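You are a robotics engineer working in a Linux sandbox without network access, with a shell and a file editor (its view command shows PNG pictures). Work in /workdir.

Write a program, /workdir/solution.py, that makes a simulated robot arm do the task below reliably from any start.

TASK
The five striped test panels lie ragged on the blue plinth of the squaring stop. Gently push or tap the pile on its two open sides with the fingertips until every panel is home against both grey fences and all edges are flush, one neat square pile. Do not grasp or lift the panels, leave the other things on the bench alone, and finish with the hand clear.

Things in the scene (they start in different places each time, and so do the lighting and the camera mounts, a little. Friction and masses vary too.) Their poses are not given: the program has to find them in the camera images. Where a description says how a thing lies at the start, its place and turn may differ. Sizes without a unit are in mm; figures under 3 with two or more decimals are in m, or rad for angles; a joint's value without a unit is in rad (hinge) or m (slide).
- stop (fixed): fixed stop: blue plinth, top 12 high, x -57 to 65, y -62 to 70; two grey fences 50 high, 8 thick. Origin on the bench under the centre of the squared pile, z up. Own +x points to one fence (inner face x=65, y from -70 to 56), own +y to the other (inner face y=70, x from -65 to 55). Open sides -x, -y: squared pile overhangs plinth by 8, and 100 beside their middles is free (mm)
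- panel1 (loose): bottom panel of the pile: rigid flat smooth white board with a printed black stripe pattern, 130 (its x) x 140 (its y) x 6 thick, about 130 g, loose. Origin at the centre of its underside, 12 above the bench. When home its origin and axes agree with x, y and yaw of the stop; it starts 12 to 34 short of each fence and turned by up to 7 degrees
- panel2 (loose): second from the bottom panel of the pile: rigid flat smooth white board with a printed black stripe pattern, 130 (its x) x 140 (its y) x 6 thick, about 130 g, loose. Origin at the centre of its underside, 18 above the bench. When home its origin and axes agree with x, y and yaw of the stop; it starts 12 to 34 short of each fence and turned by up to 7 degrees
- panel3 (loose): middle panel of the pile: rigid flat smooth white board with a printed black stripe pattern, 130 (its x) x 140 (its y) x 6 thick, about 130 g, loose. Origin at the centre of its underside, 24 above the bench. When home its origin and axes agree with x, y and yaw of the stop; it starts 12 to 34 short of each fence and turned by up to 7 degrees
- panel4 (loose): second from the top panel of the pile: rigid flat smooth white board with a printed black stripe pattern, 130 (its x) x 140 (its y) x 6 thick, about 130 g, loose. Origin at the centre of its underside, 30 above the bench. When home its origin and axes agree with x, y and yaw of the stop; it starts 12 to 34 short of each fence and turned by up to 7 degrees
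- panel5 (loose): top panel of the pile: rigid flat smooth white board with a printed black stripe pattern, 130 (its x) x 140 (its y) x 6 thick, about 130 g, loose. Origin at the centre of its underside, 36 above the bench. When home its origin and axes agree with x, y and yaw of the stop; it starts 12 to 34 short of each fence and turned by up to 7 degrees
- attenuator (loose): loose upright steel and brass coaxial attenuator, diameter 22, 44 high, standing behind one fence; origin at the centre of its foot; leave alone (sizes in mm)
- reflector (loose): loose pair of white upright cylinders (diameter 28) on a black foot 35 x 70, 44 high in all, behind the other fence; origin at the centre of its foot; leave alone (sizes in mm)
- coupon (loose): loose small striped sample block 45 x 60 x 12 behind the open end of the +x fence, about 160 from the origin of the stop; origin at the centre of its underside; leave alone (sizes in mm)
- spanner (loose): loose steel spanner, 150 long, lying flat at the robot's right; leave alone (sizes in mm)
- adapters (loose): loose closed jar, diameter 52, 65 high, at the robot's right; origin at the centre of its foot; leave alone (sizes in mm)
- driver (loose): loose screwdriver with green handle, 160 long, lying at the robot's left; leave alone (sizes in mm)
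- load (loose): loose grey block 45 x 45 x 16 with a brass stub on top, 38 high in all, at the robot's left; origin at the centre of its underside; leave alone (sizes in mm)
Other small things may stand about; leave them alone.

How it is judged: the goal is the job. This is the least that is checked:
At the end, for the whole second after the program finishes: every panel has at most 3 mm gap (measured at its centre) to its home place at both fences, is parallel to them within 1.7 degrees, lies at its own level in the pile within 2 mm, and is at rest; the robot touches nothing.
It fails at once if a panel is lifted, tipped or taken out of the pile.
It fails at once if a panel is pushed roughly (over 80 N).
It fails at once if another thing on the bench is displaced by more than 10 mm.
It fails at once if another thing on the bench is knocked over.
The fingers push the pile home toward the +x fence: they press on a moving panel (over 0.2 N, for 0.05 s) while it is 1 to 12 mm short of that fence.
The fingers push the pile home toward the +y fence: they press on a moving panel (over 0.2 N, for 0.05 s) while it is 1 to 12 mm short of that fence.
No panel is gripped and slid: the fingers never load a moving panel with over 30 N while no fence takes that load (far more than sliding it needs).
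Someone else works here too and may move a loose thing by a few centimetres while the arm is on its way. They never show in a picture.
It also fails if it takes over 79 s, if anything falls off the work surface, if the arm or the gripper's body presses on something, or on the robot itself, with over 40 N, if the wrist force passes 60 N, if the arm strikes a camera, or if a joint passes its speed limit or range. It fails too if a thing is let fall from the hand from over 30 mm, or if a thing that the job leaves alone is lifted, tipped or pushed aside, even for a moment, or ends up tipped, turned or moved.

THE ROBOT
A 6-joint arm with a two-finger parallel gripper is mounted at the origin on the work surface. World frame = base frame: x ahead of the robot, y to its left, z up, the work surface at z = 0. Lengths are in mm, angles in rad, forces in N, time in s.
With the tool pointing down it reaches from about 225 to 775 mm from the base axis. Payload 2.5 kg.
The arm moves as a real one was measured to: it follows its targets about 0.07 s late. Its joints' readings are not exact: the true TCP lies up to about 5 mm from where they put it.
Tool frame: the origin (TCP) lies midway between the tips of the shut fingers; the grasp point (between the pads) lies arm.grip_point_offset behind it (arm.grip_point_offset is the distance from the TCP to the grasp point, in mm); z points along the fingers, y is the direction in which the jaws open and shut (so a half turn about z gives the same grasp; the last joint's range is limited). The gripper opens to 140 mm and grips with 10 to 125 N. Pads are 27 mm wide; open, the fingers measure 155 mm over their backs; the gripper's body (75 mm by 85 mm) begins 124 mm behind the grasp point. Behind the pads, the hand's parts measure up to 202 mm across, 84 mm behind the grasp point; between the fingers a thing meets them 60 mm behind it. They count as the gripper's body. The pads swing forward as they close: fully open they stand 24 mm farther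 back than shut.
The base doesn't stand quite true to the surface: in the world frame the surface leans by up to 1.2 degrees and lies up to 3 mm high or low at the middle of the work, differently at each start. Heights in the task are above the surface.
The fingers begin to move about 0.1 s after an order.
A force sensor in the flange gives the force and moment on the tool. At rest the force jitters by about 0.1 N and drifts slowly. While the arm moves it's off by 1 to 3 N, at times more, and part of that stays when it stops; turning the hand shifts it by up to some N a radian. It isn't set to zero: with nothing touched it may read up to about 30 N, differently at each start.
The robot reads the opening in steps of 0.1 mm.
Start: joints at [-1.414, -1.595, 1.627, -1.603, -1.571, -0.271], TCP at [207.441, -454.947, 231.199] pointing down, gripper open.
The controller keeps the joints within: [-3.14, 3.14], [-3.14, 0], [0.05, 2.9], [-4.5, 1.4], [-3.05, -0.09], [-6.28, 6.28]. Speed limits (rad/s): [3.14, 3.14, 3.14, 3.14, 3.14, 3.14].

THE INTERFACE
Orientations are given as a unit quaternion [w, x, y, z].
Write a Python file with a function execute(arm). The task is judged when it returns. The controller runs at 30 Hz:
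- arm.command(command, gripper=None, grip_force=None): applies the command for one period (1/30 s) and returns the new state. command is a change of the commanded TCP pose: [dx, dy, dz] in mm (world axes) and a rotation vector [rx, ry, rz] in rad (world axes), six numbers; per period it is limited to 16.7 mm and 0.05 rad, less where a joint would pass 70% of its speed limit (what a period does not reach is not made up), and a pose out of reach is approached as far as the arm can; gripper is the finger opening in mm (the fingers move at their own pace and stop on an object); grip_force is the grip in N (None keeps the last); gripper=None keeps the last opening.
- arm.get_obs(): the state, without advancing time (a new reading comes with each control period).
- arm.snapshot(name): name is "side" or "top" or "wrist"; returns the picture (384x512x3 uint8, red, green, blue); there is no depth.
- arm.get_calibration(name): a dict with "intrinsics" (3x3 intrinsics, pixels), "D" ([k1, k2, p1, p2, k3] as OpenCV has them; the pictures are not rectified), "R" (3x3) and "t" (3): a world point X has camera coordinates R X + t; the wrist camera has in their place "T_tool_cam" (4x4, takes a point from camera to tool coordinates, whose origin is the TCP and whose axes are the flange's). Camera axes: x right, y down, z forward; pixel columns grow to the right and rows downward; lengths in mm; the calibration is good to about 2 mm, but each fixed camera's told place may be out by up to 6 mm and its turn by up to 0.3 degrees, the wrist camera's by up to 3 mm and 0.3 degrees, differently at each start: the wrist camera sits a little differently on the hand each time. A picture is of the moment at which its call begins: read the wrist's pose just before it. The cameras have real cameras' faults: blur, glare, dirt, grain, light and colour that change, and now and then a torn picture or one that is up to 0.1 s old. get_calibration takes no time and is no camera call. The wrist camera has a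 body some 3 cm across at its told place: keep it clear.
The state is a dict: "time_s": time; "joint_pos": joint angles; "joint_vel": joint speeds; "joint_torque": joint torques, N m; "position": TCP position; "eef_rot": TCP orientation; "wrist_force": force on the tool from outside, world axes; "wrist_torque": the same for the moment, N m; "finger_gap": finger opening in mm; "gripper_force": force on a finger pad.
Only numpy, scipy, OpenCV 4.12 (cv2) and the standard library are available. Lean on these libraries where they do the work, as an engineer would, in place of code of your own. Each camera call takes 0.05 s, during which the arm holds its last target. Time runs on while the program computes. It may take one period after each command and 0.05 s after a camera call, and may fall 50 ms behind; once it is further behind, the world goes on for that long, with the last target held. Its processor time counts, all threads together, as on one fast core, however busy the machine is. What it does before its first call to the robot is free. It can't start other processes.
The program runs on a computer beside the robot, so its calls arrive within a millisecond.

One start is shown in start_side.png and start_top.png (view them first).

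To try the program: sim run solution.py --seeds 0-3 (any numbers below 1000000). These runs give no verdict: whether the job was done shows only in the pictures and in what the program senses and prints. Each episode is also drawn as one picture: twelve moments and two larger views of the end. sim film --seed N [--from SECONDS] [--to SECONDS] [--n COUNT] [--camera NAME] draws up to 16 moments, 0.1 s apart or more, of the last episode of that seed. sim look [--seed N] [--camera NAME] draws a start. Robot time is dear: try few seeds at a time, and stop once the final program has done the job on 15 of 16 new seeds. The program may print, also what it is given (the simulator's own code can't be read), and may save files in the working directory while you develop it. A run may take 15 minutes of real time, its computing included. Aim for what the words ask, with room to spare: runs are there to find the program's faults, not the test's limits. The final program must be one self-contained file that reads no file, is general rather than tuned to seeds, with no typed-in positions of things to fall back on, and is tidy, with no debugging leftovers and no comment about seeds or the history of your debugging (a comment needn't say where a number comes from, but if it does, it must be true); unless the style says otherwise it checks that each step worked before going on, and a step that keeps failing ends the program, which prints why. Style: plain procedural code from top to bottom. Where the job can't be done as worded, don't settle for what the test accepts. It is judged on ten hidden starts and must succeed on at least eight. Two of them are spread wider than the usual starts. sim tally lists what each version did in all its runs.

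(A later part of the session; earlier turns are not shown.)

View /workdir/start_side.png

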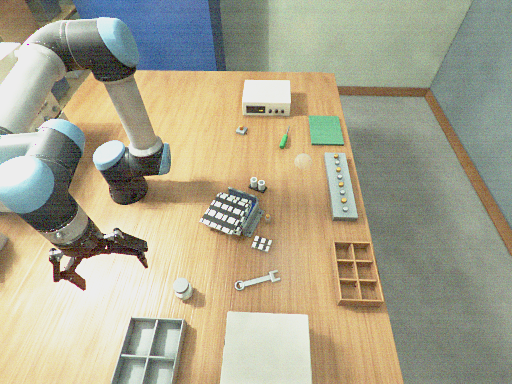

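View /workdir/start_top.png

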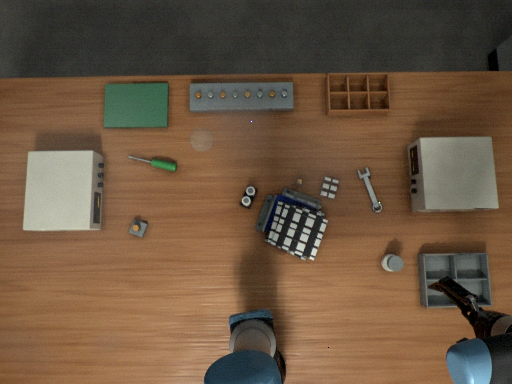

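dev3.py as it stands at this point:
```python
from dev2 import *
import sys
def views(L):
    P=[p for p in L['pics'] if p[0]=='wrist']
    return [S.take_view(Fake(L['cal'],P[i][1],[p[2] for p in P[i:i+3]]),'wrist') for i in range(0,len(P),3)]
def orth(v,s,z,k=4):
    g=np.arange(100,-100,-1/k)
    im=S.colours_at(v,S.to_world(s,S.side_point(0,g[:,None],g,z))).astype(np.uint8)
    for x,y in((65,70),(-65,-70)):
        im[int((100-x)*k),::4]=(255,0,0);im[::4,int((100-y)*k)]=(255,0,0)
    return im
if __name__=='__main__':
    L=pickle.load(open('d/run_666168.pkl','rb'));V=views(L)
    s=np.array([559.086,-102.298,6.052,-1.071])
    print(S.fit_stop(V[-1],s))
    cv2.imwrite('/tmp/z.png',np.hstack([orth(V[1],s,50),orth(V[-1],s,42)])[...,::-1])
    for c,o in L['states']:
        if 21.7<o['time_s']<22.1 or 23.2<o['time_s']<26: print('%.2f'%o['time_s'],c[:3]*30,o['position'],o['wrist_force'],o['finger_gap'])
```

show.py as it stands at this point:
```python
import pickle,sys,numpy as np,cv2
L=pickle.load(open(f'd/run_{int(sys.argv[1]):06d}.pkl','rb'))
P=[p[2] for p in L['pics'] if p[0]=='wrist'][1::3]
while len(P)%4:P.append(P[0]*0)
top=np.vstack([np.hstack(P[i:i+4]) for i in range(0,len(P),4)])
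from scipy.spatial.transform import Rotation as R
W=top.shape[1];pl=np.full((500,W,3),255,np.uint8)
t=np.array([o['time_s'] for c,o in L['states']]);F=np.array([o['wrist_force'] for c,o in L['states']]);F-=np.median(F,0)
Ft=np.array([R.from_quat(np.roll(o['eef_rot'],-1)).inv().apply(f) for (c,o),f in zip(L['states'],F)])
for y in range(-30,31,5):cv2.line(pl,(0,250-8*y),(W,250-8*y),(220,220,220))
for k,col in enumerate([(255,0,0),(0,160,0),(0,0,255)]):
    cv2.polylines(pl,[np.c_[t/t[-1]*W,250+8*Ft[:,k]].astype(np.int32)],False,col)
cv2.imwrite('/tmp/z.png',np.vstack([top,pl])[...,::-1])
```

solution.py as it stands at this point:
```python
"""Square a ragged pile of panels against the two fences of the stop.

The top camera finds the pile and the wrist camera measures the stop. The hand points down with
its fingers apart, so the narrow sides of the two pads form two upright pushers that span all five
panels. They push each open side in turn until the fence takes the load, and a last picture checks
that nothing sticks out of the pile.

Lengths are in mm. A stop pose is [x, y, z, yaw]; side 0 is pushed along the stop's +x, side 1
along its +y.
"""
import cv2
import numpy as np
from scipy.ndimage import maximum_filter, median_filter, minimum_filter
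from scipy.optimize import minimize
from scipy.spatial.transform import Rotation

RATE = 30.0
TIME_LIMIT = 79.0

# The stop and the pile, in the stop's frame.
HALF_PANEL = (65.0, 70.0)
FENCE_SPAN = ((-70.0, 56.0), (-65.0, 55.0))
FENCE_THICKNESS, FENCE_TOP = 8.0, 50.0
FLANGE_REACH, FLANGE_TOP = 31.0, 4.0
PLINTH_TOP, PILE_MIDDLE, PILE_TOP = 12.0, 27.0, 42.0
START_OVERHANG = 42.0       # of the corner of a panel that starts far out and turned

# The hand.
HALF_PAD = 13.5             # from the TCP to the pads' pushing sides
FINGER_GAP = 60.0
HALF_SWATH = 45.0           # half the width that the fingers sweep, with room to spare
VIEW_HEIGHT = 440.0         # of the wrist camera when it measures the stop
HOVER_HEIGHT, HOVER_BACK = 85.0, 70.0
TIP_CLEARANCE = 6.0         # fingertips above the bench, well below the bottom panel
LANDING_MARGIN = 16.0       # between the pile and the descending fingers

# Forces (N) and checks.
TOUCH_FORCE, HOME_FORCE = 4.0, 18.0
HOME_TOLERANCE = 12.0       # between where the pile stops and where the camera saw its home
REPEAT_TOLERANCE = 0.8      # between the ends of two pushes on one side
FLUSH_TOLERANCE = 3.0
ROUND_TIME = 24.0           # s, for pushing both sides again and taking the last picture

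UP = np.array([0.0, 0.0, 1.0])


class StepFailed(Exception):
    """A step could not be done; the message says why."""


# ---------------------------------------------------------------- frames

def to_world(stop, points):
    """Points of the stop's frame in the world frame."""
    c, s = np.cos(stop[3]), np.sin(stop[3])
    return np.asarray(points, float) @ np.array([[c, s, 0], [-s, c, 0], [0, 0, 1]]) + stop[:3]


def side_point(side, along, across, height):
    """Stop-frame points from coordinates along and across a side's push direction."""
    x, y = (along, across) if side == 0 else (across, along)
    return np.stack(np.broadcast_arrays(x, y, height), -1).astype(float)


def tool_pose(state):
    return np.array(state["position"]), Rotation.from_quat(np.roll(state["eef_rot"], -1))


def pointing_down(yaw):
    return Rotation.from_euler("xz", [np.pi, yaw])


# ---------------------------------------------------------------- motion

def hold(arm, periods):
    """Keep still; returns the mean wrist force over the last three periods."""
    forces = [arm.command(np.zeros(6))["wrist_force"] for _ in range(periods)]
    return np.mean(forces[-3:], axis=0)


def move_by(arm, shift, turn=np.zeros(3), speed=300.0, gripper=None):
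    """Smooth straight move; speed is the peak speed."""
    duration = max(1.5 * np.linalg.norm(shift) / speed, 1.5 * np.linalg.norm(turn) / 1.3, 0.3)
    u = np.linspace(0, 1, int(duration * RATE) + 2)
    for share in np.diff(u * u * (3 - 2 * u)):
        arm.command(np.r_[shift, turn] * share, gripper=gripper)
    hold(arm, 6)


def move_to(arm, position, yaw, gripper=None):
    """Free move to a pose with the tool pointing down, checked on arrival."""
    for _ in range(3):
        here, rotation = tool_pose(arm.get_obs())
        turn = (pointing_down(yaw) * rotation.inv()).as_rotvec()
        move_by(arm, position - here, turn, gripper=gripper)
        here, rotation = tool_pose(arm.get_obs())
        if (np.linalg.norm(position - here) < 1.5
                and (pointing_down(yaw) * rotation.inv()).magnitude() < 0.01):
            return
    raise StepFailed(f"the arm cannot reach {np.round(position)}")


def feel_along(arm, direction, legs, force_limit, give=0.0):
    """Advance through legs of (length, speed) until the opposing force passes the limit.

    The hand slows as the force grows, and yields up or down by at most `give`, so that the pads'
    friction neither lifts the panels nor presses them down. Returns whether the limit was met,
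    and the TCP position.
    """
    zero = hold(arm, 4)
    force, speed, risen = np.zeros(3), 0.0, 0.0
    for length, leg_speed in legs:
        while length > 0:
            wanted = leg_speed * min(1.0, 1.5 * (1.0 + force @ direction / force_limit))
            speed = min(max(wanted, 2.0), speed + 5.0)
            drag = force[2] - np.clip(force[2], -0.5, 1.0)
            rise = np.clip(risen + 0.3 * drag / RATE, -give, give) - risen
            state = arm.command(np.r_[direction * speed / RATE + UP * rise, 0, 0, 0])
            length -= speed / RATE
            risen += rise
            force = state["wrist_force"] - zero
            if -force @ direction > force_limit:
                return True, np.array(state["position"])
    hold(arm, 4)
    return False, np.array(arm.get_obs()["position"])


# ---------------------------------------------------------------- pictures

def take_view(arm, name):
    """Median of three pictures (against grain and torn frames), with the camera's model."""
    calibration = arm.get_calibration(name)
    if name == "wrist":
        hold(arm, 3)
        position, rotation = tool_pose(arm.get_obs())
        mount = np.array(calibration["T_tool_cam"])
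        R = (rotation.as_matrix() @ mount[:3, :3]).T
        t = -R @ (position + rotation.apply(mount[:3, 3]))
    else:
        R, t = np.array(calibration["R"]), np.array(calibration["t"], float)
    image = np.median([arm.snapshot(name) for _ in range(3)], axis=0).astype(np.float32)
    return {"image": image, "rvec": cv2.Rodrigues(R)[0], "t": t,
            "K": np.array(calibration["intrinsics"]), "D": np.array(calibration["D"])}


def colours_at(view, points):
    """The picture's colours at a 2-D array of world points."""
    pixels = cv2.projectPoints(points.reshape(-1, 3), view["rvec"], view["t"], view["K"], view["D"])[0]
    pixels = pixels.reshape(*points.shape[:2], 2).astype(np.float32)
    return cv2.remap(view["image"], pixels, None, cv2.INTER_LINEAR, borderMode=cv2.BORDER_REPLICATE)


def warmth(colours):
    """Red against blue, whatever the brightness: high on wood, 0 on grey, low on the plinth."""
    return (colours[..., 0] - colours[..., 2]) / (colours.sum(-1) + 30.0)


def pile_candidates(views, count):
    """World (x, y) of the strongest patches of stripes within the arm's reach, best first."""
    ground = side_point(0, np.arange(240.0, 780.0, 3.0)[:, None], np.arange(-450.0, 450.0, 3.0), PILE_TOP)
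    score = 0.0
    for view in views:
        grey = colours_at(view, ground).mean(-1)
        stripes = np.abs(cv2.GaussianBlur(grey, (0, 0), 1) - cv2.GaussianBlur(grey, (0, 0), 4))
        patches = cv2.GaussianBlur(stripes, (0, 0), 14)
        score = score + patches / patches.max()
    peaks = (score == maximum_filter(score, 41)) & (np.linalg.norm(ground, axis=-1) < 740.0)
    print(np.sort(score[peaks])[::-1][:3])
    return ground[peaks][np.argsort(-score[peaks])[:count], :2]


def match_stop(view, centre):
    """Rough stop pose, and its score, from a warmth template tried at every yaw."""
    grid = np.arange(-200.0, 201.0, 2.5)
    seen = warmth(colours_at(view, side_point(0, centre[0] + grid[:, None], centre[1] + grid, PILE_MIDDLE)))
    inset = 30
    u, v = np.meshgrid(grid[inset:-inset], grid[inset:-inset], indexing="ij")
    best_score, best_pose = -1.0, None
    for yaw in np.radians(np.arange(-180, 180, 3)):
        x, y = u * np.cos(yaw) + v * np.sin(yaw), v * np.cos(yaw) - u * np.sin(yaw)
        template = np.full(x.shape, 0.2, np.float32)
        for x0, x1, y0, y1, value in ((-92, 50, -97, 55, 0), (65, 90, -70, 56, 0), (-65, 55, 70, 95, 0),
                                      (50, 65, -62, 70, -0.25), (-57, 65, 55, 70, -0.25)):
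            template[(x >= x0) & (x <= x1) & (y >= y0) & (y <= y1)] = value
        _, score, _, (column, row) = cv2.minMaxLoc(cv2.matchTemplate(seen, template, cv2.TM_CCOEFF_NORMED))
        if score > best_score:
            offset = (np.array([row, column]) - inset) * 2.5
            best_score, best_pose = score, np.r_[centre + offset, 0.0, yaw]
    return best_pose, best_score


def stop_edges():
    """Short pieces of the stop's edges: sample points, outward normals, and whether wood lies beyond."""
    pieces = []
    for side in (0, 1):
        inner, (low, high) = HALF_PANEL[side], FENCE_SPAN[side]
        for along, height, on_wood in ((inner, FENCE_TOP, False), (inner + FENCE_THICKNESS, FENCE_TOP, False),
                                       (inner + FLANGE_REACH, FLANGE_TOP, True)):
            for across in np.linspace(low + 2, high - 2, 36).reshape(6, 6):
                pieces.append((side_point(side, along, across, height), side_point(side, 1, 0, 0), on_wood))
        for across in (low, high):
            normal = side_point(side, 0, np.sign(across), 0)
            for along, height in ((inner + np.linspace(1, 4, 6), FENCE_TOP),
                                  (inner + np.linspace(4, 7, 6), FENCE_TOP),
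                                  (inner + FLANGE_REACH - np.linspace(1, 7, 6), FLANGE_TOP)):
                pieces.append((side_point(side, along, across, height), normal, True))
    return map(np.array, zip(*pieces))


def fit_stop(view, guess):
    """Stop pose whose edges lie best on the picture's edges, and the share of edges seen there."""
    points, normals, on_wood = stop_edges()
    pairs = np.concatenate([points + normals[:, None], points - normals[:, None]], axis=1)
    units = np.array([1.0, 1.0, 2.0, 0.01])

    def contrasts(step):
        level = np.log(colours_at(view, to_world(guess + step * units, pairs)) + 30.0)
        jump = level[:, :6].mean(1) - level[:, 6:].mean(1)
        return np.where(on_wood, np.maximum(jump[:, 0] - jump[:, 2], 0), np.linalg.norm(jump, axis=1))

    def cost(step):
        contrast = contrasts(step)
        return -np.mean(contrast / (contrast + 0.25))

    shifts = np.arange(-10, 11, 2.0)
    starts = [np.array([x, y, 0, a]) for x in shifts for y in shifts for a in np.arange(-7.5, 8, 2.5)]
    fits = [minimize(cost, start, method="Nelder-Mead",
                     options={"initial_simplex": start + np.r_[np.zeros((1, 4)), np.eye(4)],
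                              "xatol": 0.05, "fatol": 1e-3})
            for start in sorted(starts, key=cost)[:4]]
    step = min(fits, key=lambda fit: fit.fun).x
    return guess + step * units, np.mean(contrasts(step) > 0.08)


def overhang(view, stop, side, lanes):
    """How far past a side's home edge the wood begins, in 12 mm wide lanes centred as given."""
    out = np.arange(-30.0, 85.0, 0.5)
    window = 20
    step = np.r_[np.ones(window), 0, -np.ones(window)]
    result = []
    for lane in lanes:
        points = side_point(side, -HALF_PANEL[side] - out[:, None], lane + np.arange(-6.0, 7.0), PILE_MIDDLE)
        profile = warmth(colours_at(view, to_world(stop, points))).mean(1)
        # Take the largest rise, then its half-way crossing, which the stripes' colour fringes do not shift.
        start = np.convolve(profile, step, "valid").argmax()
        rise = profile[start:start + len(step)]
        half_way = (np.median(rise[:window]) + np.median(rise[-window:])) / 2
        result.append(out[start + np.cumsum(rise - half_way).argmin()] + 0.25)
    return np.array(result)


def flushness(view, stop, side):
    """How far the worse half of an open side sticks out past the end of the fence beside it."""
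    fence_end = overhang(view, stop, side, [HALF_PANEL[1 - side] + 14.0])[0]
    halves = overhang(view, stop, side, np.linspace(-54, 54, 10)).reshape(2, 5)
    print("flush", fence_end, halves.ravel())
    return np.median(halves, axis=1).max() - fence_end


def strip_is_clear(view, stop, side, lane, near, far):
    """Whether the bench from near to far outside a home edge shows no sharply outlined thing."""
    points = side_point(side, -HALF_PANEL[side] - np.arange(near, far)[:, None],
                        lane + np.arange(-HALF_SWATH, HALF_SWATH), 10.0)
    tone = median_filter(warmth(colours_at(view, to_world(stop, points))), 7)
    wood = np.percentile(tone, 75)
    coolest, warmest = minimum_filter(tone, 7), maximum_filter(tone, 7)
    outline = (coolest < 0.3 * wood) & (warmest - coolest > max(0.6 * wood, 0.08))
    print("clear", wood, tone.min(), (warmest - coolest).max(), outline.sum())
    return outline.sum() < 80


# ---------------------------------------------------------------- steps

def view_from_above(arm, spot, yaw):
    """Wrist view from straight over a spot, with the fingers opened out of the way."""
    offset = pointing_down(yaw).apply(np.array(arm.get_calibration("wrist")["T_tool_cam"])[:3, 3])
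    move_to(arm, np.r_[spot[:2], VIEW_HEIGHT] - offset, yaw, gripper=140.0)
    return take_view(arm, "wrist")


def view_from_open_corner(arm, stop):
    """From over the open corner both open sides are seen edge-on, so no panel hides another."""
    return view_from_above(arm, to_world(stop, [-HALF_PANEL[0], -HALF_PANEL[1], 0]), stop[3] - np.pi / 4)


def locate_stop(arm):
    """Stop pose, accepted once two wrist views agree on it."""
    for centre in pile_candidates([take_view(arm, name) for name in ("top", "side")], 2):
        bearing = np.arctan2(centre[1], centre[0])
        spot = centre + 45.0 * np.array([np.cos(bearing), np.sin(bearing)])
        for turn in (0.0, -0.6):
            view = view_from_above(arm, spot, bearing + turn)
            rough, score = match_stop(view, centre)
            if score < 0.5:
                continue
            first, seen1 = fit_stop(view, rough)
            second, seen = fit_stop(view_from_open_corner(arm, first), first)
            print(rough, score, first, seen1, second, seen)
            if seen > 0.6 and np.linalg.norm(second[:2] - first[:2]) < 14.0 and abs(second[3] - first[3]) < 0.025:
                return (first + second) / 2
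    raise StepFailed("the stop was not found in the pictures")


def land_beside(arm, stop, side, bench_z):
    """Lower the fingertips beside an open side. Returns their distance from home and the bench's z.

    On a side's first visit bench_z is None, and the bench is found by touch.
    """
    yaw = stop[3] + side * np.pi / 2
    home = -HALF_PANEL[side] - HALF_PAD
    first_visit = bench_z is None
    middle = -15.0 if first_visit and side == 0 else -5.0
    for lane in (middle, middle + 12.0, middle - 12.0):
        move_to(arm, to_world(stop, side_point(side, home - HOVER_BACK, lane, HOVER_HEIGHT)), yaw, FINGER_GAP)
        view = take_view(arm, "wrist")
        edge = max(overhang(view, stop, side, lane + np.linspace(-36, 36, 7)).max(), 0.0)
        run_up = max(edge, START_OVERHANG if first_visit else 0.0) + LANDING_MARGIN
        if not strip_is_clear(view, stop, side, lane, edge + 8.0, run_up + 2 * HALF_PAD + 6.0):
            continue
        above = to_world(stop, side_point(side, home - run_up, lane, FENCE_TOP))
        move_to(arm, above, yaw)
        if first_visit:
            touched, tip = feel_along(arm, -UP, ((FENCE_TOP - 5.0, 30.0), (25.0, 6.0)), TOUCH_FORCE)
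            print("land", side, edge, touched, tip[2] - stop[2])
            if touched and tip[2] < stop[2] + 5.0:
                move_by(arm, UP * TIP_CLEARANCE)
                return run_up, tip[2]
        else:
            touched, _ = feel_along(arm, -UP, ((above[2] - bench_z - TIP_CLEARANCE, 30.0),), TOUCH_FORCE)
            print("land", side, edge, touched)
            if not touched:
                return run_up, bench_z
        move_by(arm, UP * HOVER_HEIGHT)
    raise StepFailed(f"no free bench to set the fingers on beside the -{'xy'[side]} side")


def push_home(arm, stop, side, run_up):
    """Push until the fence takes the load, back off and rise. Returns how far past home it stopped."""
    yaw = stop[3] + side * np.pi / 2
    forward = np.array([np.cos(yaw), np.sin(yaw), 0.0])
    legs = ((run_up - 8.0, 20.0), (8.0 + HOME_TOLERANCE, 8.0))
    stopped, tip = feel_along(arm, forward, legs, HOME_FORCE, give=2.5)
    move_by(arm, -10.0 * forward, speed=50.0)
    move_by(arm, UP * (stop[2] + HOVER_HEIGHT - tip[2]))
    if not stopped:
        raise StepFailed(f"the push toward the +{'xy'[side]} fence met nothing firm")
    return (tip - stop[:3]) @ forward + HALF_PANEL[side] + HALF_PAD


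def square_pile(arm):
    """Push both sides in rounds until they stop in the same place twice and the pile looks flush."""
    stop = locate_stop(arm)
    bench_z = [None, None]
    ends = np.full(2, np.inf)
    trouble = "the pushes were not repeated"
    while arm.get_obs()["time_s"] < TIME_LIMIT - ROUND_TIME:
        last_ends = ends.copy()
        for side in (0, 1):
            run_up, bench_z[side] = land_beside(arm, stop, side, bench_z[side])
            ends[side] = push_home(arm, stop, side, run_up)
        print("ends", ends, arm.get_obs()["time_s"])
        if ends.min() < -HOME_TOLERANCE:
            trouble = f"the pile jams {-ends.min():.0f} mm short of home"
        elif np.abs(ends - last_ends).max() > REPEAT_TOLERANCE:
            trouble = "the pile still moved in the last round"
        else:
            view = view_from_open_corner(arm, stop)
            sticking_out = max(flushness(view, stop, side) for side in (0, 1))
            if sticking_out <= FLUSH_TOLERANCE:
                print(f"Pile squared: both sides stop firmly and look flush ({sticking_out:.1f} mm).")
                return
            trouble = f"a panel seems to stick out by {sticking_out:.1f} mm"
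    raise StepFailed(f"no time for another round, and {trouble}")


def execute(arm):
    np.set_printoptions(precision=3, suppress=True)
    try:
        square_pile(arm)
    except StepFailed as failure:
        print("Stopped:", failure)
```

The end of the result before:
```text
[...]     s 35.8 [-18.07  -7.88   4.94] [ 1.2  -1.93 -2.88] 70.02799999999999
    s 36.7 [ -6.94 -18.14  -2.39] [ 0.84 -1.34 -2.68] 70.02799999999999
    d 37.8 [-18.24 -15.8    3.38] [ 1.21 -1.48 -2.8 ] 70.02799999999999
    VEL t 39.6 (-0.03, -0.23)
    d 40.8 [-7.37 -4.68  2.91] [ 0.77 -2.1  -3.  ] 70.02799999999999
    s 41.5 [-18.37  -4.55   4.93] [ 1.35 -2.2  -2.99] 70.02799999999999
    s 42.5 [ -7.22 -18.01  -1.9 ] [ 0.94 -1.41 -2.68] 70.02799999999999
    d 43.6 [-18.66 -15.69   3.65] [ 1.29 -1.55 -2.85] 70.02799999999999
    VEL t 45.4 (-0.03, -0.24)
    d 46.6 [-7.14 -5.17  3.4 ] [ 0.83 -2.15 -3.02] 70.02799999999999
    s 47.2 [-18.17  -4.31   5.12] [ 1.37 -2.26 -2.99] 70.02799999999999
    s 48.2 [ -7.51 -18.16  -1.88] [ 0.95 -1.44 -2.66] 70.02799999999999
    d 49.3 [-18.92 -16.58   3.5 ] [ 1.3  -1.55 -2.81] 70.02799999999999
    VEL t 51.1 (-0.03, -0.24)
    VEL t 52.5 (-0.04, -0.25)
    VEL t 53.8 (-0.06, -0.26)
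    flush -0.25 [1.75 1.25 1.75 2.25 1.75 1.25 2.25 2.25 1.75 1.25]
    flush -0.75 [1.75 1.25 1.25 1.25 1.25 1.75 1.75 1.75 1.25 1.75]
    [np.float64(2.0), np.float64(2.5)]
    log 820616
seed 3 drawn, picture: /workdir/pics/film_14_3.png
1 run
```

```bash
cd /workdir; python3 - <<'E'
from dev3 import *
from scipy.spatial.transform import Rotation as R
L=pickle.load(open(f'd/run_866957.pkl','rb'))
s=np.array([485.9,-122.1,2.7,.0325]);Q=R.from_euler('z',s[3]).inv()
S_=[(c,o) for c,o in L['states'] if 11.5<o['time_s']<14.8 or 25<o['time_s']<29]
for c,o in S_[::3]: print('%.2f'%o['time_s'],Q.apply(c[:3]*30).round(1),Q.apply(o['position']-s[:3]).round(2),Q.apply(o['wrist_force']).round(1))
E
```

```text
11.51 [20. -0.  0.] [-101.59  -14.91    4.12] [-10.3  -1.2  -9.5]
11.61 [20. -0.  0.] [-99.6  -14.9    4.11] [-10.8  -1.2  -9.5]
11.71 [20. -0.  0.] [-97.63 -14.9    4.09] [-11.2  -1.1 -10. ]
11.81 [20. -0.  0.] [-95.64 -14.9    4.09] [-10.9  -0.9 -10.3]
11.91 [20. -0.  0.] [-93.64 -14.89   4.08] [-10.8  -1.3  -9.9]
12.01 [20. -0.  0.] [-91.65 -14.89   4.07] [-10.5  -1.6 -10.2]
12.11 [20. -0.  0.] [-89.68 -14.88   4.06] [-11.3  -0.7 -10.2]
12.21 [20. -0.  0.] [-87.73 -14.87   4.03] [-11.9  -1.5  -9.8]
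12.31 [17.3 -0.   0.2] [-86.14 -14.94   3.96] [-19.8  -1.   -3.1]
12.41 [ 2.  -0.   2.5] [-85.52 -15.03   3.99] [-22.   -0.8  -3.1]
12.51 [ 2.  -0.   0.9] [-85.32 -14.93   4.08] [-20.1  -1.8  -7.4]
12.61 [ 2.1 -0.   0.6] [-85.22 -14.9    4.09] [-21.1  -1.6  -7.8]
12.71 [ 2.5 -0.   0.3] [-84.96 -14.83   4.12] [-18.9  -1.4  -9.5]
12.81 [ 2.7 -0.   0.2] [-84.7  -14.78   4.12] [-19.9  -1.1  -8.9]
12.91 [ 2.7 -0.   0.1] [-84.45 -14.74   4.11] [-19.5  -1.2  -9.1]
13.01 [ 2.6 -0.   0. ] [-84.19 -14.72   4.12] [-19.3  -0.9  -9.5]
13.11 [ 2.9 -0.   0.1] [-83.94 -14.71   4.11] [-20.1  -0.6  -8.6]
13.21 [ 2.  -0.   0.6] [-83.86 -14.72   4.11] [-22.   -0.9  -7.2]
13.31 [ 2.  -0.   0.2] [-83.66 -14.68   4.13] [-20.8  -1.   -9.1]
13.41 [ 2.  -0.   0.1] [-83.47 -14.65   4.13] [-21.2  -0.4  -9.3]
13.51 [ 2.  -0.   0.1] [-83.27 -14.64   4.13] [-21.2  -0.6  -9.5]
13.61 [ 2. -0.  0.] [-83.07 -14.63   4.14] [-20.9  -0.5  -9.5]
13.71 [ 2. -0.  0.] [-82.87 -14.61   4.13] [-20.9  -0.3 -10.1]
13.81 [ 2. -0.  0.] [-82.67 -14.61   4.13] [-20.9  -0.3  -9.4]
13.91 [ 2. -0.  0.] [-82.47 -14.6    4.13] [-20.9  -0.1  -9.6]
14.01 [ 2. -0.  0.] [-82.28 -14.6    4.13] [-20.8  -0.1  -9.9]
14.11 [ 2.  -0.   0.1] [-82.07 -14.6    4.13] [-20.8   0.1  -9.9]
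14.21 [ 2. -0.  0.] [-81.88 -14.59   4.13] [-20.6  -0.2 -10. ]
14.31 [ 2. -0.  0.] [-81.67 -14.58   4.13] [-20.4   0.1  -9.7]
14.41 [ 2.  -0.   0.1] [-81.55 -14.58   4.12] [-21.9   0.2  -8.4]
14.51 [-4.2  0.   0. ] [-81.4  -14.57   4.13] [-21.1  -0.   -9.7]
14.61 [-20.4   0.    0. ] [-81.64 -14.61   4.22] [-13.5  -1.4 -13.9]
14.71 [-20.4   0.    0. ] [-82.44 -14.87   4.75] [ -7.9  -1.2 -10.1]
25.02 [ 0. 20.  0.] [  -5.13 -130.88    4.48] [-13.4  -1.5 -10.4]
25.12 [ 0. 20.  0.] [  -5.13 -128.88    4.48] [-13.4  -1.5 -10.1]
25.23 [ 0. 20.  0.] [  -5.13 -126.88    4.47] [-13.4  -1.9 -10.5]
25.32 [ 0. 20.  0.] [  -5.13 -124.88    4.48] [-13.6  -1.5 -10.3]
25.43 [ 0. 20.  0.] [  -5.12 -122.88    4.48] [-13.4  -2.  -10.1]
25.52 [ 0. 20.  0.] [  -5.13 -120.88    4.48] [-12.8  -2.  -10.3]
25.62 [ 0. 20.  0.] [  -5.13 -118.88    4.48] [-13.  -2. -10.]
25.73 [ 0. 20.  0.] [  -5.13 -116.88    4.47] [-12.7  -2.1 -10. ]
25.82 [ 0. 20.  0.] [  -5.12 -114.88    4.48] [-13.5  -1.4 -10.6]
25.93 [ 0. 20.  0.] [  -5.12 -112.88    4.48] [-13.   -1.9 -10.5]
26.02 [ 0. 20.  0.] [  -5.12 -110.88    4.48] [-13.1  -1.7 -10.1]
26.12 [ 0. 20.  0.] [  -5.12 -108.88    4.48] [-12.9  -1.8 -10.4]
26.23 [ 0. 20.  0.] [  -5.12 -106.88    4.48] [-13.   -1.8 -10.3]
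26.32 [ 0. 20.  0.] [  -5.11 -105.05    4.52] [-12.9  -2.9 -11.1]
26.43 [ 0. 20.  0.] [  -5.11 -103.07    4.5 ] [-12.5  -3.3 -11.3]
26.52 [ 0.  20.  -0.1] [  -5.16 -101.13    4.49] [-13.2  -3.1 -10.6]
26.62 [ 0.  20.  -0.1] [ -5.21 -99.15   4.48] [-13.9  -3.8 -11.3]
26.73 [ 0. 20.  0.] [ -5.25 -97.17   4.46] [-14.1  -4.2 -11.4]
26.82 [ 0.  20.  -0.1] [ -5.26 -95.17   4.44] [-14.2  -4.  -11.2]
26.93 [ 0.  20.  -0.1] [ -5.26 -93.17   4.44] [-14.4  -3.7 -11.2]
27.02 [ 0. 20.  0.] [ -5.27 -91.16   4.42] [-14.5  -3.8 -11. ]
27.12 [ 0.   8.  -0.2] [ -5.29 -89.43   4.42] [-14.   -4.2 -11.4]
27.23 [ 0.   8.  -0.2] [ -5.3  -88.56   4.41] [-14.7  -4.7 -11.5]
27.32 [ 0.   8.  -0.1] [ -5.31 -87.79   4.39] [-14.7  -4.9 -11. ]
27.43 [ 0.   8.  -0.1] [ -5.32 -87.08   4.4 ] [-14.2  -6.1 -11.8]
27.52 [ 0.   7.1 -0.2] [ -5.4  -86.6    4.42] [-14.6  -8.9 -12.9]
27.62 [ 0.   4.5 -0.7] [ -5.39 -86.31   4.44] [-14.2 -10.8 -13.4]
27.73 [ 0.   3.9 -0.7] [ -5.36 -85.98   4.41] [-14.1 -11.1 -13.7]
27.82 [ 0.   3.3 -0.7] [ -5.32 -85.67   4.39] [-14.1 -11.4 -13. ]
27.93 [ 0.   3.1 -0.6] [ -5.31 -85.42   4.38] [-14.2 -12.  -12.2]
28.02 [ 0.   2.6 -0.4] [ -5.31 -85.17   4.37] [-14.7 -12.6 -11.8]
28.12 [ 0.   2.5 -0.3] [ -5.3  -84.97   4.37] [-14.4 -12.5 -12.3]
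28.23 [ 0.   2.5 -0.1] [ -5.3  -84.76   4.36] [-14.9 -12.8 -11.4]
28.32 [ 0.   2.  -0.2] [ -5.3  -84.55   4.35] [-14.9 -13.1 -11.5]
28.43 [ 0.   2.3 -0. ] [ -5.3  -84.36   4.35] [-15.2 -13.2 -11.2]
28.52 [ 0.   2.  -0.1] [ -5.31 -84.19   4.36] [-15.  -13.8 -11.6]
28.62 [ 0.   2.  -0.2] [ -5.32 -84.1    4.36] [-15.1 -14.7 -11.9]
28.73 [ 0.   2.  -0.2] [ -5.34 -84.02   4.35] [-15.  -15.9 -11.9]
28.82 [ -0.  -16.8   0. ] [ -5.35 -84.16   4.34] [-15.6 -12.6 -10.1]
28.93 [ -0.  -22.2   0. ] [ -5.15 -84.6    4.16] [-14.1  -2.5 -10.2]
```

```bash
cd /workdir; python3 - <<'E'
s=open('solution.py').read()
a=s.index('"""Square');b=s.index('import cv2')
s='''"""Square a ragged pile of panels against the two fences of the stop.

The fixed cameras find the pile and the wrist camera measures the stop. The hand points down with
its fingers apart, so the narrow sides of the pads form two upright pushers that span all five
panels. They push each open side until its fence takes the load. A squared pile tends to creep
slowly off the fences, so the fingers finish astride the open corner and press both sides home
together. A picture after each stage checks how far the panels still stick out.

Lengths are in mm, forces in N. A stop pose is [x, y, z, yaw]. Side 0 is the open side that is
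pushed along the stop's +x, side 1 the one pushed along its +y.
"""
'''+s[b:]
a=s.index('# The hand.');b=s.index('UP = np')
s=s[:a]+'''# The hand.
HALF_PAD = 13.5             # from the TCP to the pads' pushing sides
FINGER_GAP = 70.0
HALF_SWATH = 48.0           # half the width that the fingers sweep
VIEW_HEIGHT = 455.0         # of the wrist camera when it looks at the whole stop
HOVER_HEIGHT, HOVER_BACK = 85.0, 70.0
TIP_CLEARANCE = 6.0         # fingertips above the bench, well below the bottom panel
LANDING_MARGIN = 16.0       # between the pile and the descending fingers
PUSH_GIVE = 2.5             # how far the hand may yield up or down in a push

# Forces and checks.
TOUCH_FORCE, HOME_FORCE, CORNER_FORCE = 4.0, 24.0, 18.0
HOME_TOLERANCE = 12.0       # between where the pile stops and where the camera saw its home
NEARLY_FLUSH, FLUSH = 8.0, 3.0
SIDE_TIME, CORNER_TIME = 10.0, 15.0     # s, allowed for a repeated side push and for a corner push

'''+s[b:]
a=s.index('def move_by');b=s.index('# ---------------------------------------------------------------- pictures')
s=s[:a]+'''def move_by(arm, shift, turn=np.zeros(3), speed=380.0, gripper=None):
    """Smooth straight move; speed is the peak speed."""
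    duration = max(1.5 * np.linalg.norm(shift) / speed, 1.5 * np.linalg.norm(turn) / 1.3, 0.3)
    u = np.linspace(0, 1, int(duration * RATE) + 2)
    for share in np.diff(u * u * (3 - 2 * u)):
        arm.command(np.r_[shift, turn] * share, gripper=gripper)
    hold(arm, 6)


def move_to(arm, position, yaw, gripper=None):
    """Free move to a pose with the tool pointing down, checked on arrival."""
    for _ in range(3):
        here, rotation = tool_pose(arm.get_obs())
        turn = (pointing_down(yaw) * rotation.inv()).as_rotvec()
        move_by(arm, position - here, turn, gripper=gripper)
        here, rotation = tool_pose(arm.get_obs())
        if (np.linalg.norm(position - here) < 1.5
                and (pointing_down(yaw) * rotation.inv()).magnitude() < 0.01):
            return
    raise StepFailed(f"the arm cannot reach {np.round(position)}")


def feel_along(arm, direction, legs, force_limit, zero, give=0.0):
    """Advance through legs of (length, speed) until the opposing force passes the limit.

    zero is the force reading with nothing touched. The hand slows as the force grows, and yields
    up or down by at most `give`, so that the pads' friction neither lifts the panels nor presses
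    them down. Returns whether the limit was met, and the TCP position.
    """
    force, speed, risen = np.zeros(3), 0.0, 0.0
    for length, leg_speed in legs:
        while length > 0:
            wanted = leg_speed * min(1.0, 1.5 * (1.0 + force @ direction / force_limit))
            speed = min(max(wanted, 3.0), speed + 5.0)
            drag = force[2] - np.clip(force[2], -0.5, 1.0)
            rise = np.clip(risen + 0.3 * drag / RATE, -give, give) - risen
            state = arm.command(np.r_[direction * speed / RATE + UP * rise, 0, 0, 0])
            length -= speed / RATE
            risen += rise
            force = state["wrist_force"] - zero
            if -force @ direction > force_limit:
                return True, np.array(state["position"])
    hold(arm, 4)
    return False, np.array(arm.get_obs()["position"])


def ease_off(arm, direction, zero):
    """Draw back from a push in the given direction until only a light touch is left."""
    for _ in range(40):
        state = arm.command(np.r_[-direction * 4.0 / RATE, 0, 0, 0])
        if (zero - state["wrist_force"]) @ direction < 7.0:
            return


def lower_to(arm, z):
    """Guarded descent to a height; returns whether the way was free."""
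    legs = ((arm.get_obs()["position"][2] - z, 30.0),)
    return not feel_along(arm, -UP, legs, TOUCH_FORCE, hold(arm, 4))[0]


'''+s[b:]
s=s.replace('''def overhang(view, stop, side, lanes):''','''def overhang(view, stop, side, lanes, farthest=75.0):''').replace("np.arange(-30.0, 85.0, 0.5)","np.arange(-25.0, farthest + 10.0, 0.5)")
s=s.replace("[HALF_PANEL[1 - side] + 14.0])[0]","[HALF_PANEL[1 - side] + 14.0], HOME_TOLERANCE)[0]")
s=s.replace('def flushness','def sticking_out')
s=s.replace('''def tool_pose''','''def heading(yaw):
    return np.array([np.cos(yaw), np.sin(yaw), 0.0])


def tool_pose''')
a=s.index('def view_from_above')
s=s[:a]+'''def view_from_above(arm, spot, yaw, gripper):
    """Wrist view from straight over a spot."""
    offset = pointing_down(yaw).apply(np.array(arm.get_calibration("wrist")["T_tool_cam"])[:3, 3])
    move_to(arm, np.r_[spot[:2], VIEW_HEIGHT] - offset, yaw, gripper)
    return take_view(arm, "wrist")


def locate_stop(arm):
    """Stop pose, accepted once two wrist views agree on it."""
    for centre in pile_candidates([take_view(arm, name) for name in ("top", "side")], 2):
        bearing = np.arctan2(centre[1], centre[0])
        for turn in (0.0, -0.6):
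            view = view_from_above(arm, centre + 45.0 * heading(bearing)[:2], bearing + turn, 140.0)
            rough, score = match_stop(view, centre)
            if score < 0.5:
                continue
            first, _ = fit_stop(view, rough)
            view = view_from_above(arm, to_world(first, [0, -40, 0]), first[3] - np.pi / 4, 140.0)
            second, seen = fit_stop(view, first)
            print(rough, score, first, _, second, seen)
            if seen > 0.6 and np.linalg.norm(second[:2] - first[:2]) < 14.0 and abs(second[3] - first[3]) < 0.025:
                return (first + second) / 2
    raise StepFailed("the stop was not found in the pictures")


def inspect_pile(arm, stop):
    """How far each open side sticks out, seen edge-on from over the open corner."""
    corner = to_world(stop, [4.0 - HALF_PANEL[0], 4.0 - HALF_PANEL[1], 0])
    view = view_from_above(arm, corner, stop[3] + np.pi / 4, FINGER_GAP)
    return np.array([sticking_out(view, stop, side) for side in (0, 1)])


def land_beside(arm, stop, side, bench_z):
    """Lower the fingertips beside an open side. Returns their distance from home and the bench's z.

    On a side's first visit bench_z is None, and the bench is found by touch.
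    """
    yaw = stop[3] + side * np.pi / 2
    home = -HALF_PANEL[side] - HALF_PAD
    first_visit = bench_z is None
    middle = -18.0 if first_visit and side == 0 else -5.0     # at first the pile lies toward -y
    for lane in (middle, middle + 8.0, middle - 8.0):
        move_to(arm, to_world(stop, side_point(side, home - HOVER_BACK, lane, HOVER_HEIGHT)), yaw, FINGER_GAP)
        view = take_view(arm, "wrist")
        edge = max(overhang(view, stop, side, lane + np.linspace(-36, 36, 7)).max(), 0.0)
        run_up = max(edge, START_OVERHANG if first_visit else 0.0) + LANDING_MARGIN
        if not strip_is_clear(view, stop, side, lane, edge + 8.0, run_up + 2 * HALF_PAD + 5.0):
            continue
        move_to(arm, to_world(stop, side_point(side, home - run_up, lane, FENCE_TOP)), yaw)
        if first_visit:
            legs = ((FENCE_TOP - 5.0, 30.0), (25.0, 6.0))
            touched, tip = feel_along(arm, -UP, legs, TOUCH_FORCE, hold(arm, 4))
            print("land", side, edge, touched, tip[2] - stop[2])
            if touched and tip[2] < stop[2] + 5.0:
                move_by(arm, UP * TIP_CLEARANCE)
                return run_up, tip[2]
        elif lower_to(arm, bench_z + TIP_CLEARANCE):
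            return run_up, bench_z
        move_by(arm, UP * HOVER_HEIGHT)
    raise StepFailed(f"no free bench to set the fingers on beside the -{'xy'[side]} side")


def push_side(arm, stop, side, run_up):
    """Push until the fence takes the load, back off and rise. Returns how far past home it stopped."""
    forward = heading(stop[3] + side * np.pi / 2)
    legs = ((run_up - 8.0, 20.0), (8.0 + HOME_TOLERANCE, 8.0))
    stopped, tip = feel_along(arm, forward, legs, HOME_FORCE, hold(arm, 4), PUSH_GIVE)
    move_by(arm, -10.0 * forward, speed=50.0)
    move_by(arm, UP * (stop[2] + HOVER_HEIGHT - tip[2]))
    if not stopped:
        raise StepFailed(f"the push toward the +{'xy'[side]} fence met nothing firm")
    return (tip - stop[:3]) @ forward + HALF_PANEL[side] + HALF_PAD


def push_corner(arm, stop, ends, bench_z):
    """With one finger on each open side, press the pile to each fence and then into the corner."""
    x_way, y_way, diagonal = (heading(stop[3] + angle) for angle in (0.0, np.pi / 2, np.pi / 4))
    corner = to_world(stop, np.r_[ends - HALF_PANEL - LANDING_MARGIN, FENCE_TOP + 10.0])
    move_to(arm, corner + diagonal * (FINGER_GAP / 2 - HALF_PAD), stop[3] + np.pi / 4)
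    if not lower_to(arm, bench_z + TIP_CLEARANCE):
        move_by(arm, UP * HOVER_HEIGHT)
        return False
    zero = hold(arm, 4)
    firm = True
    for direction, legs, force in ((diagonal, ((12.0, 20.0), (25.0, 10.0)), CORNER_FORCE / 2),
                                   (x_way, ((15.0, 8.0),), CORNER_FORCE),
                                   (y_way, ((15.0, 8.0),), CORNER_FORCE),
                                   (diagonal, ((10.0, 8.0),), CORNER_FORCE)):
        ease_off(arm, direction, zero)
        firm = firm and feel_along(arm, direction, legs, force, zero, PUSH_GIVE / 2)[0]
    move_by(arm, -10.0 * diagonal, speed=50.0)
    return firm


def square_pile(arm):
    """Push the sides that stick out, finish at the corner, and repeat until the pile looks flush."""
    stop = locate_stop(arm)
    bench_z, ends = [None, None], np.zeros(2)
    ragged_sides = [0, 1]
    trouble = "finding the stop took too long"
    while arm.get_obs()["time_s"] + SIDE_TIME * len(ragged_sides) + CORNER_TIME < TIME_LIMIT:
        for side in ragged_sides:
            run_up, bench_z[side] = land_beside(arm, stop, side, bench_z[side])
            ends[side] = push_side(arm, stop, side, run_up)
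        pressed = not ragged_sides and push_corner(arm, stop, ends, np.mean(bench_z))
        out = inspect_pile(arm, stop)
        print("ends", ends, out, pressed, arm.get_obs()["time_s"])
        if pressed and out.max() <= FLUSH:
            print(f"Pile squared: the open sides stand {out[0]:.1f} and {out[1]:.1f} mm from the fence ends.")
            return
        ragged_sides = [side for side in (0, 1) if out[side] > NEARLY_FLUSH or ends[side] < -HOME_TOLERANCE]
        trouble = f"the pile is not confirmed home (its sides stick out {out[0]:.1f} and {out[1]:.1f} mm)"
    raise StepFailed(f"out of time: {trouble}")


def execute(arm):
    np.set_printoptions(precision=3, suppress=True)
    try:
        square_pile(arm)
    except StepFailed as failure:
        print("Stopped:", failure)
'''
# ease off along the direction just pushed
s=s.replace('''    zero = hold(arm, 4)
    firm = True
    for direction, legs, force in ((diagonal, ((12.0, 20.0), (25.0, 10.0)), CORNER_FORCE / 2),
                                   (x_way, ((15.0, 8.0),), CORNER_FORCE),
                                   (y_way, ((15.0, 8.0),), CORNER_FORCE),
                                   (diagonal, ((10.0, 8.0),), CORNER_FORCE)):
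        ease_off(arm, direction, zero)
        firm = firm and feel_along(arm, direction, legs, force, zero, PUSH_GIVE / 2)[0]
''','''    zero = hold(arm, 4)
    firm, _ = feel_along(arm, diagonal, ((12.0, 20.0), (25.0, 10.0)), CORNER_FORCE / 2, zero, PUSH_GIVE / 2)
    for last, direction in ((diagonal, x_way), (x_way, y_way), (y_way, diagonal)):
        if firm:
            ease_off(arm, last, zero)
            firm, _ = feel_along(arm, direction, ((15.0, 8.0),), CORNER_FORCE, zero, PUSH_GIVE / 2)
''')
open('solution.py','w').write(s)
E
python3 - <<'E'
import solution as S,cv2,numpy as np
from scipy.ndimage import *
out=[]
for s in range(100,140):
    im=cv2.imread(f'lk/wrist_{s}.png')[:300,30:480].copy();im=cv2.resize(im,None,fx=1,fy=1)
    tone=median_filter(S.warmth(im[...,::-1].astype(np.float32)),7)
    wood=cv2.resize(percentile_filter(tone[::8,::8],75,9),im.shape[1::-1])
    c,w=minimum_filter(tone,7),maximum_filter(tone,7)
    m=(c<.3*wood)&(w-c>np.maximum(.6*wood,.08));im[m]=(0,255,0)
    out.append(cv2.resize(im,(300,200),interpolation=cv2.INTER_AREA))
cv2.imwrite('/tmp/z.png',np.vstack([np.hstack(out[i:i+5]) for i in range(0,40,5)]))
E
cat solution.py wrap.py > dev.py; sim run dev.py --seeds 9,11
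```

View /tmp/z.png

```text
seed 9: ran (40.49 s, 0.41 s of it while the program computed)
  peaks (forces smoothed over 0.04 s; joint_speed as a share of its limit): {'wrist_N': 25.3, 'joint_speed': 0.51}
  printed:
    [1.996 0.833 0.595]
    [ 485.5 -122.5    0.     0. ] 0.8456552028656006 [ 486.138 -122.376    2.423    0.031] 1.0 [ 485.849 -121.54     2.773    0.033] 1.0
    clear 0.1966087 0.13748188 0.04668276 0
    land 0 35.25 True -2.6876226998508486
    clear 0.19101818 0.17791718 0.027101249 0
    land 1 55.75 True -2.421400693661501
    flush -1.75 [-1.25 -2.75 -0.25 -0.25 -0.25 -2.25 -0.75 -0.25 -2.25 -1.75]
    flush 2.75 [3.75 4.25 4.25 3.75 4.25 3.75 4.25 3.75 3.75 4.25]
    ends [1.871 0.922] [1.5 1.5] False 29.3583
    flush -1.75 [-0.75 -1.75 -1.25 -0.75 -0.75 -1.75 -1.25 -0.75 -1.25 -1.75]
    flush 2.75 [3.75 3.75 3.75 3.25 3.75 3.75 3.75 3.25 3.75 4.25]
    ends [1.871 0.922] [1. 1.] True 39.1417
    Pile squared: the open sides stand 1.0 and 1.0 mm from the fence ends.
    log 866957
seed 11: ran (41.43 s, 0.54 s of it while the program computed)
  peaks (forces smoothed over 0.04 s; joint_speed as a share of its limit): {'wrist_N': 24.91, 'joint_speed': 0.51}
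  printed:
    [1.969 0.437 0.371]
    [ 470.5   -116.       0.      -1.047] 0.8789432048797607 [ 469.636 -112.943   -1.782   -1.055] 1.0 [ 473.59  -106.564   -1.467   -1.054] 1.0
    clear 0.24033421 0.17128721 0.05202326 0
    land 0 33.75 True -4.882580380714421
    clear 0.22530124 0.18464093 0.036386162 0
    land 1 28.75 True -3.869951879165929
    flush -1.75 [ 0.25 -2.25  0.75  0.75  0.75 -0.75  0.25  0.75  0.25 -0.25]
    flush 3.75 [4.75 4.75 5.25 4.75 4.75 4.75 5.25 4.75 4.75 4.75]
    ends [3.538 1.728] [2.5 1. ] False 30.4917
    flush -1.75 [-1.25 -2.25  0.25  0.25 -0.75 -0.75  0.25  0.25 -2.75 -0.75]
    flush 3.75 [4.75 5.25 5.25 4.75 5.25 4.75 5.25 4.75 5.25 5.25]
    ends [3.538 1.728] [1.  1.5] True 40.075
    Pile squared: the open sides stand 1.0 and 1.5 mm from the fence ends.
    log 133315
seed 9 drawn, picture: /workdir/pics/film_16_9.png
seed 11 drawn, picture: /workdir/pics/film_16_11.png
2 run
```

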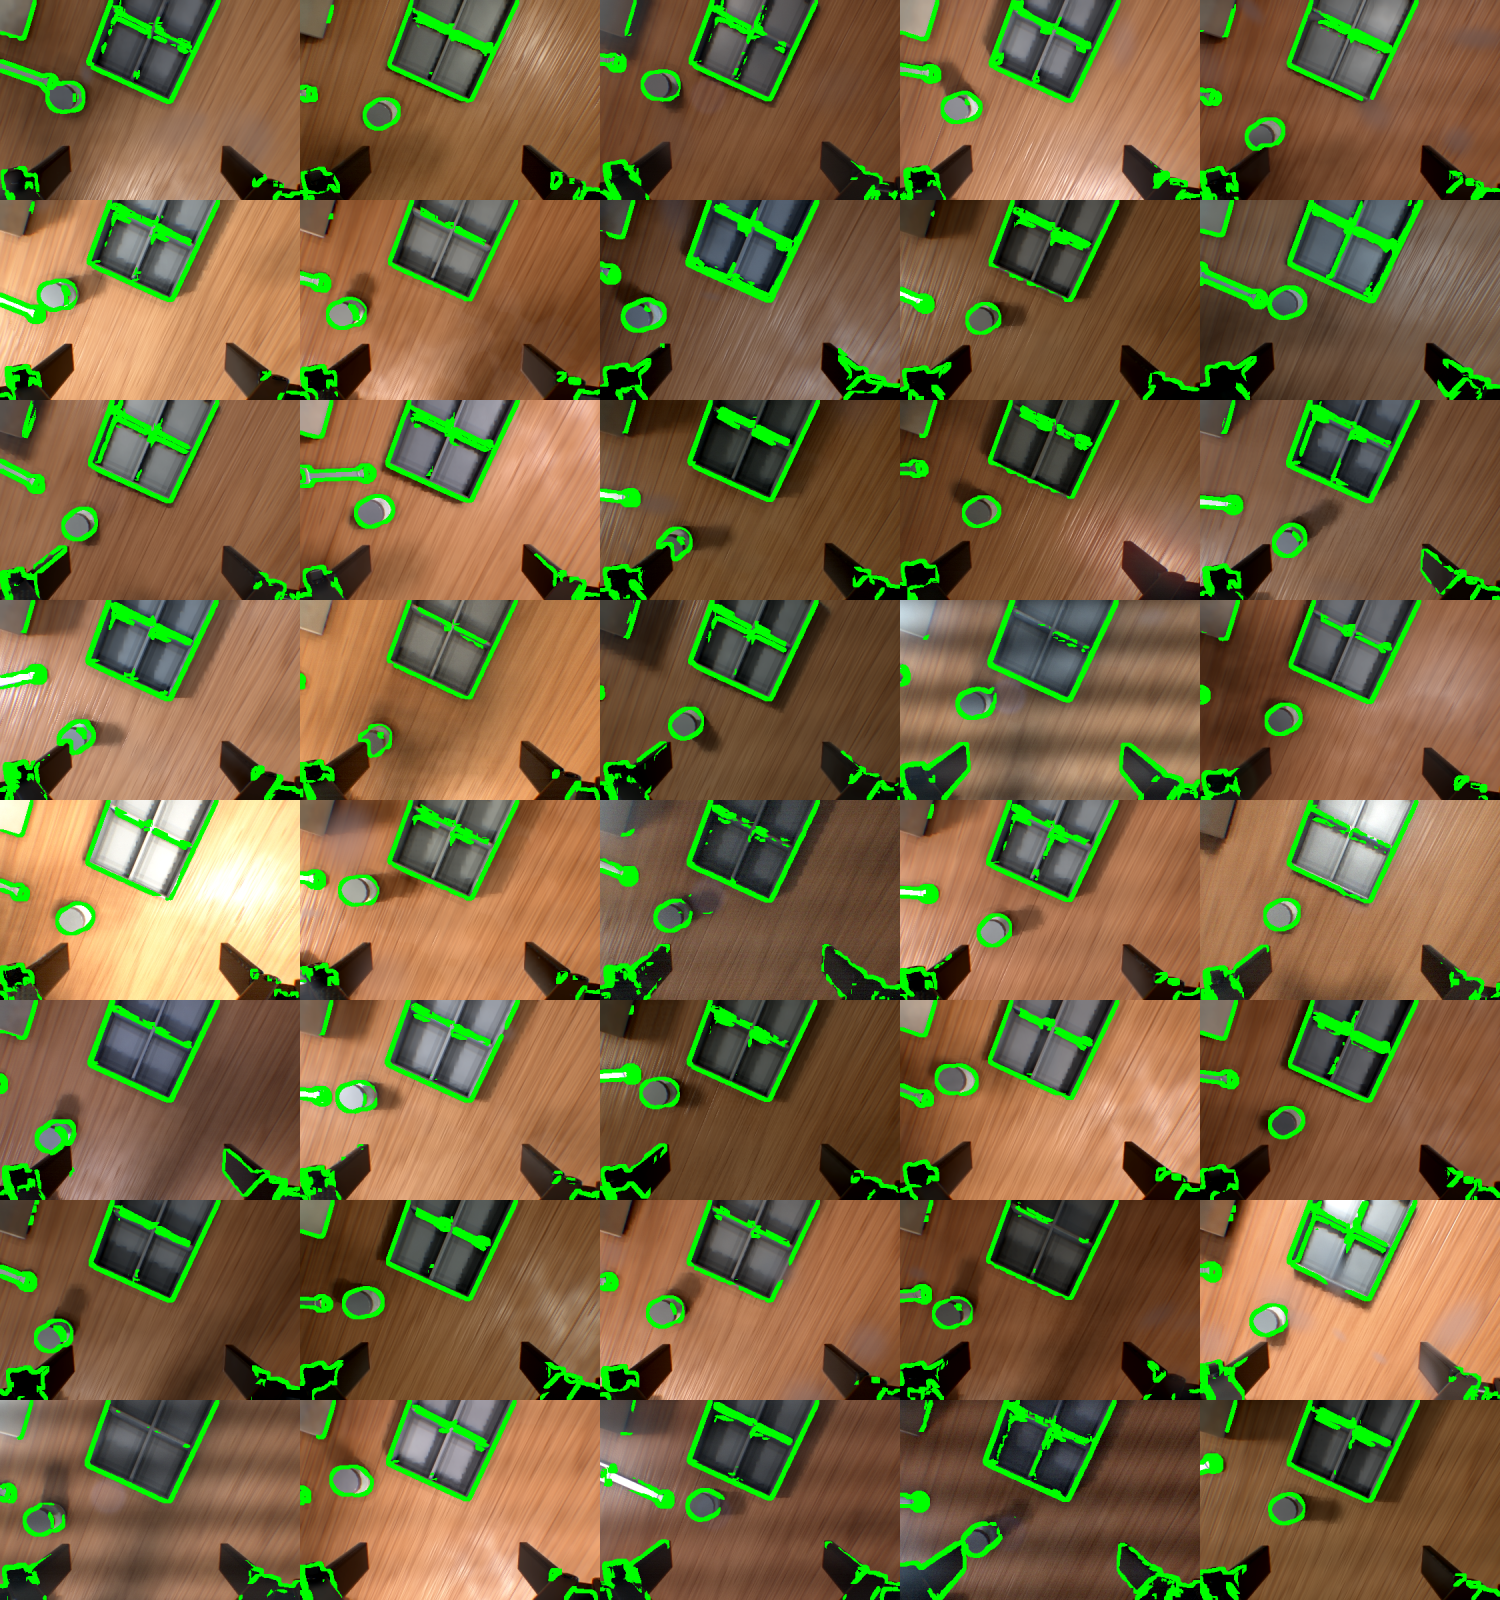

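```bash
cd /workdir; python3 - <<'E'
s=open('solution.py').read()
s=s.replace('''        edge = max(overhang(view, stop, side, lane + np.linspace(-36, 36, 7)).max(), 0.0)
''','''        # The median ignores lanes spoilt by glare; a turned panel reaches up to 5 mm farther.
        edge = max(np.median(overhang(view, stop, side, lane + np.linspace(-36, 36, 7))), 0.0) + 5.0
''').replace("edge + 8.0, run_up","edge + 6.0, run_up")
open('solution.py','w').write(s)
E
cat solution.py wrap.py > dev.py; sim run dev.py --seeds 109,120,122,138
```

```text
seed 109: ran (41.63 s, 0.31 s of it while the program computed)
  peaks (forces smoothed over 0.04 s; joint_speed as a share of its limit): {'wrist_N': 24.27, 'joint_speed': 0.52}
  printed:
    [1.998 0.779 0.474]
    [462.    115.      0.     -0.628] 0.8221904635429382 [460.63  117.174   1.75   -0.617] 1.0 [456.409 121.162   1.619  -0.615] 1.0
    clear 0.16035363 0.14443126 0.015987381 0
    land 0 29.25 True -6.539737936298677
    clear 0.14453462 0.097826086 0.04052279 0
    land 1 41.25 True -2.7041577445745326
    flush -2.75 [-2.25 -3.75 -1.25 -0.75 -1.25 -2.25 -1.25 -1.25 -2.25 -2.25]
    flush 1.25 [2.25 2.25 2.25 1.75 2.25 2.25 2.75 2.25 2.25 2.75]
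    ends [0.58  2.751] [1.5 1. ] False 30.7583
    flush -2.75 [-2.25 -3.75 -1.25 -0.75 -1.25 -3.75 -1.25 -1.25 -3.75 -2.75]
    flush 1.25 [2.25 2.25 2.75 2.25 2.25 2.25 2.75 2.25 2.25 2.75]
    ends [0.58  2.751] [1.5 1. ] True 40.275
    Pile squared: the open sides stand 1.5 and 1.0 mm from the fence ends.
    log 967508
seed 120: ran (39.7 s, 0.42 s of it while the program computed)
  peaks (forces smoothed over 0.04 s; joint_speed as a share of its limit): {'wrist_N': 25.02, 'joint_speed': 0.47}
  printed:
    [1.979 0.376 0.35 ]
    [491.     21.      0.     -0.157] 0.7729547023773193 [490.502  24.34   -1.638  -0.15 ] 1.0 [491.998  24.273  -1.462  -0.148] 1.0
    clear 0.17076 0.037594445 0.120955504 0
    land 0 35.75 True -2.463550525819432
    clear 0.11547061 0.02645057 0.08924968 0
    land 1 45.75 True -1.6641290391422459
    flush 0.75 [2.25 2.25 1.75 2.25 2.75 2.75 2.25 2.25 1.75 2.25]
    flush 1.25 [2.75 2.75 3.25 2.75 2.75 2.75 2.75 2.75 2.75 2.75]
    ends [ 0.451 -1.138] [1.5 1.5] False 28.6667
    flush 0.75 [1.75 2.25 1.75 2.25 2.75 2.75 2.25 2.25 1.75 1.75]
    flush 1.75 [2.75 2.75 3.25 2.75 2.75 2.75 2.75 2.75 2.75 2.25]
    ends [ 0.451 -1.138] [1.5 1. ] True 38.35
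    Pile squared: the open sides stand 1.5 and 1.0 mm from the fence ends.
    log 430231
seed 122: ran (42.18 s, 0.26 s of it while the program computed)
  peaks (forces smoothed over 0.04 s; joint_speed as a share of its limit): {'wrist_N': 25.04, 'joint_speed': 0.49}
  printed:
    [1.993 0.551 0.504]
    [594.    -19.5     0.     -0.785] 0.7723844051361084 [589.403 -18.691   1.965  -0.795] 1.0 [591.7   -15.805   0.792  -0.794] 1.0
    clear 0.18803738 0.107599765 0.064842865 0
    land 0 33.75 True -4.47367797812934
    clear 0.2030036 0.17664097 0.022308558 0
    land 1 55.25 True -2.7989979645377767
    flush -0.25 [1.25 0.25 1.75 1.25 1.75 1.25 1.75 2.25 0.75 0.25]
    flush 3.75 [28.75  4.75  5.75  4.75  4.75  4.75 30.75  4.25  5.25 30.25]
    ends [2.199 0.297] [1.5 1.5] False 31.1417
    flush -0.25 [0.75 0.25 1.25 1.75 1.25 0.75 1.25 2.25 0.25 0.25]
    flush 3.75 [28.75  4.75  4.75  4.75  4.75  4.75 29.75  4.25  5.25 29.75]
    ends [2.199 0.297] [1.5 1.5] True 40.825
    Pile squared: the open sides stand 1.5 and 1.5 mm from the fence ends.
    log 647484
seed 138: ran (41.55 s, 0.43 s of it while the program computed)
  peaks (forces smoothed over 0.04 s; joint_speed as a share of its limit): {'wrist_N': 24.9, 'joint_speed': 0.47}
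  printed:
    [1.999 0.558 0.506]
    [565.5    98.5     0.      0.262] 0.7967184782028198 [563.788  97.285  -0.248   0.264] 1.0 [566.894  97.217  -0.9     0.264] 1.0
    clear 0.2322035 -0.010195177 0.22371513 111
    clear 0.22889216 -0.048530273 0.25283593 225
    clear 0.23510848 0.0043222057 0.20602036 55
    land 0 39.75 True -4.105275269090921
    clear 0.21585257 0.037463423 0.1787799 64
    land 1 34.25 True -3.6072263963443683
    flush 6.25 [ 9.25  8.25  9.25 10.25 32.25  9.25  9.25 14.75 10.25  8.25]
    flush 3.25 [ 4.25  5.25  4.75  4.75  6.25  7.25  5.75  6.75 11.25  5.75]
    ends [-1.587 -3.825] [3.  3.5] False 30.2833
    flush 6.25 [ 7.25  7.25  7.75  8.75 25.25  7.25  7.75 31.25 11.75  6.75]
    flush 2.75 [ 4.75  5.25  4.75  5.75  7.25  5.25  6.75  5.25 11.25  5.75]
    ends [-1.587 -3.825] [1.5 3. ] True 40.2
    Pile squared: the open sides stand 1.5 and 3.0 mm from the fence ends.
    log 760111
seed 109 drawn, picture: /workdir/pics/film_20_109.png
seed 120 drawn, picture: /workdir/pics/film_20_120.png
seed 122 drawn, picture: /workdir/pics/film_20_122.png
seed 138 drawn, picture: /workdir/pics/film_20_138.png
4 run
```

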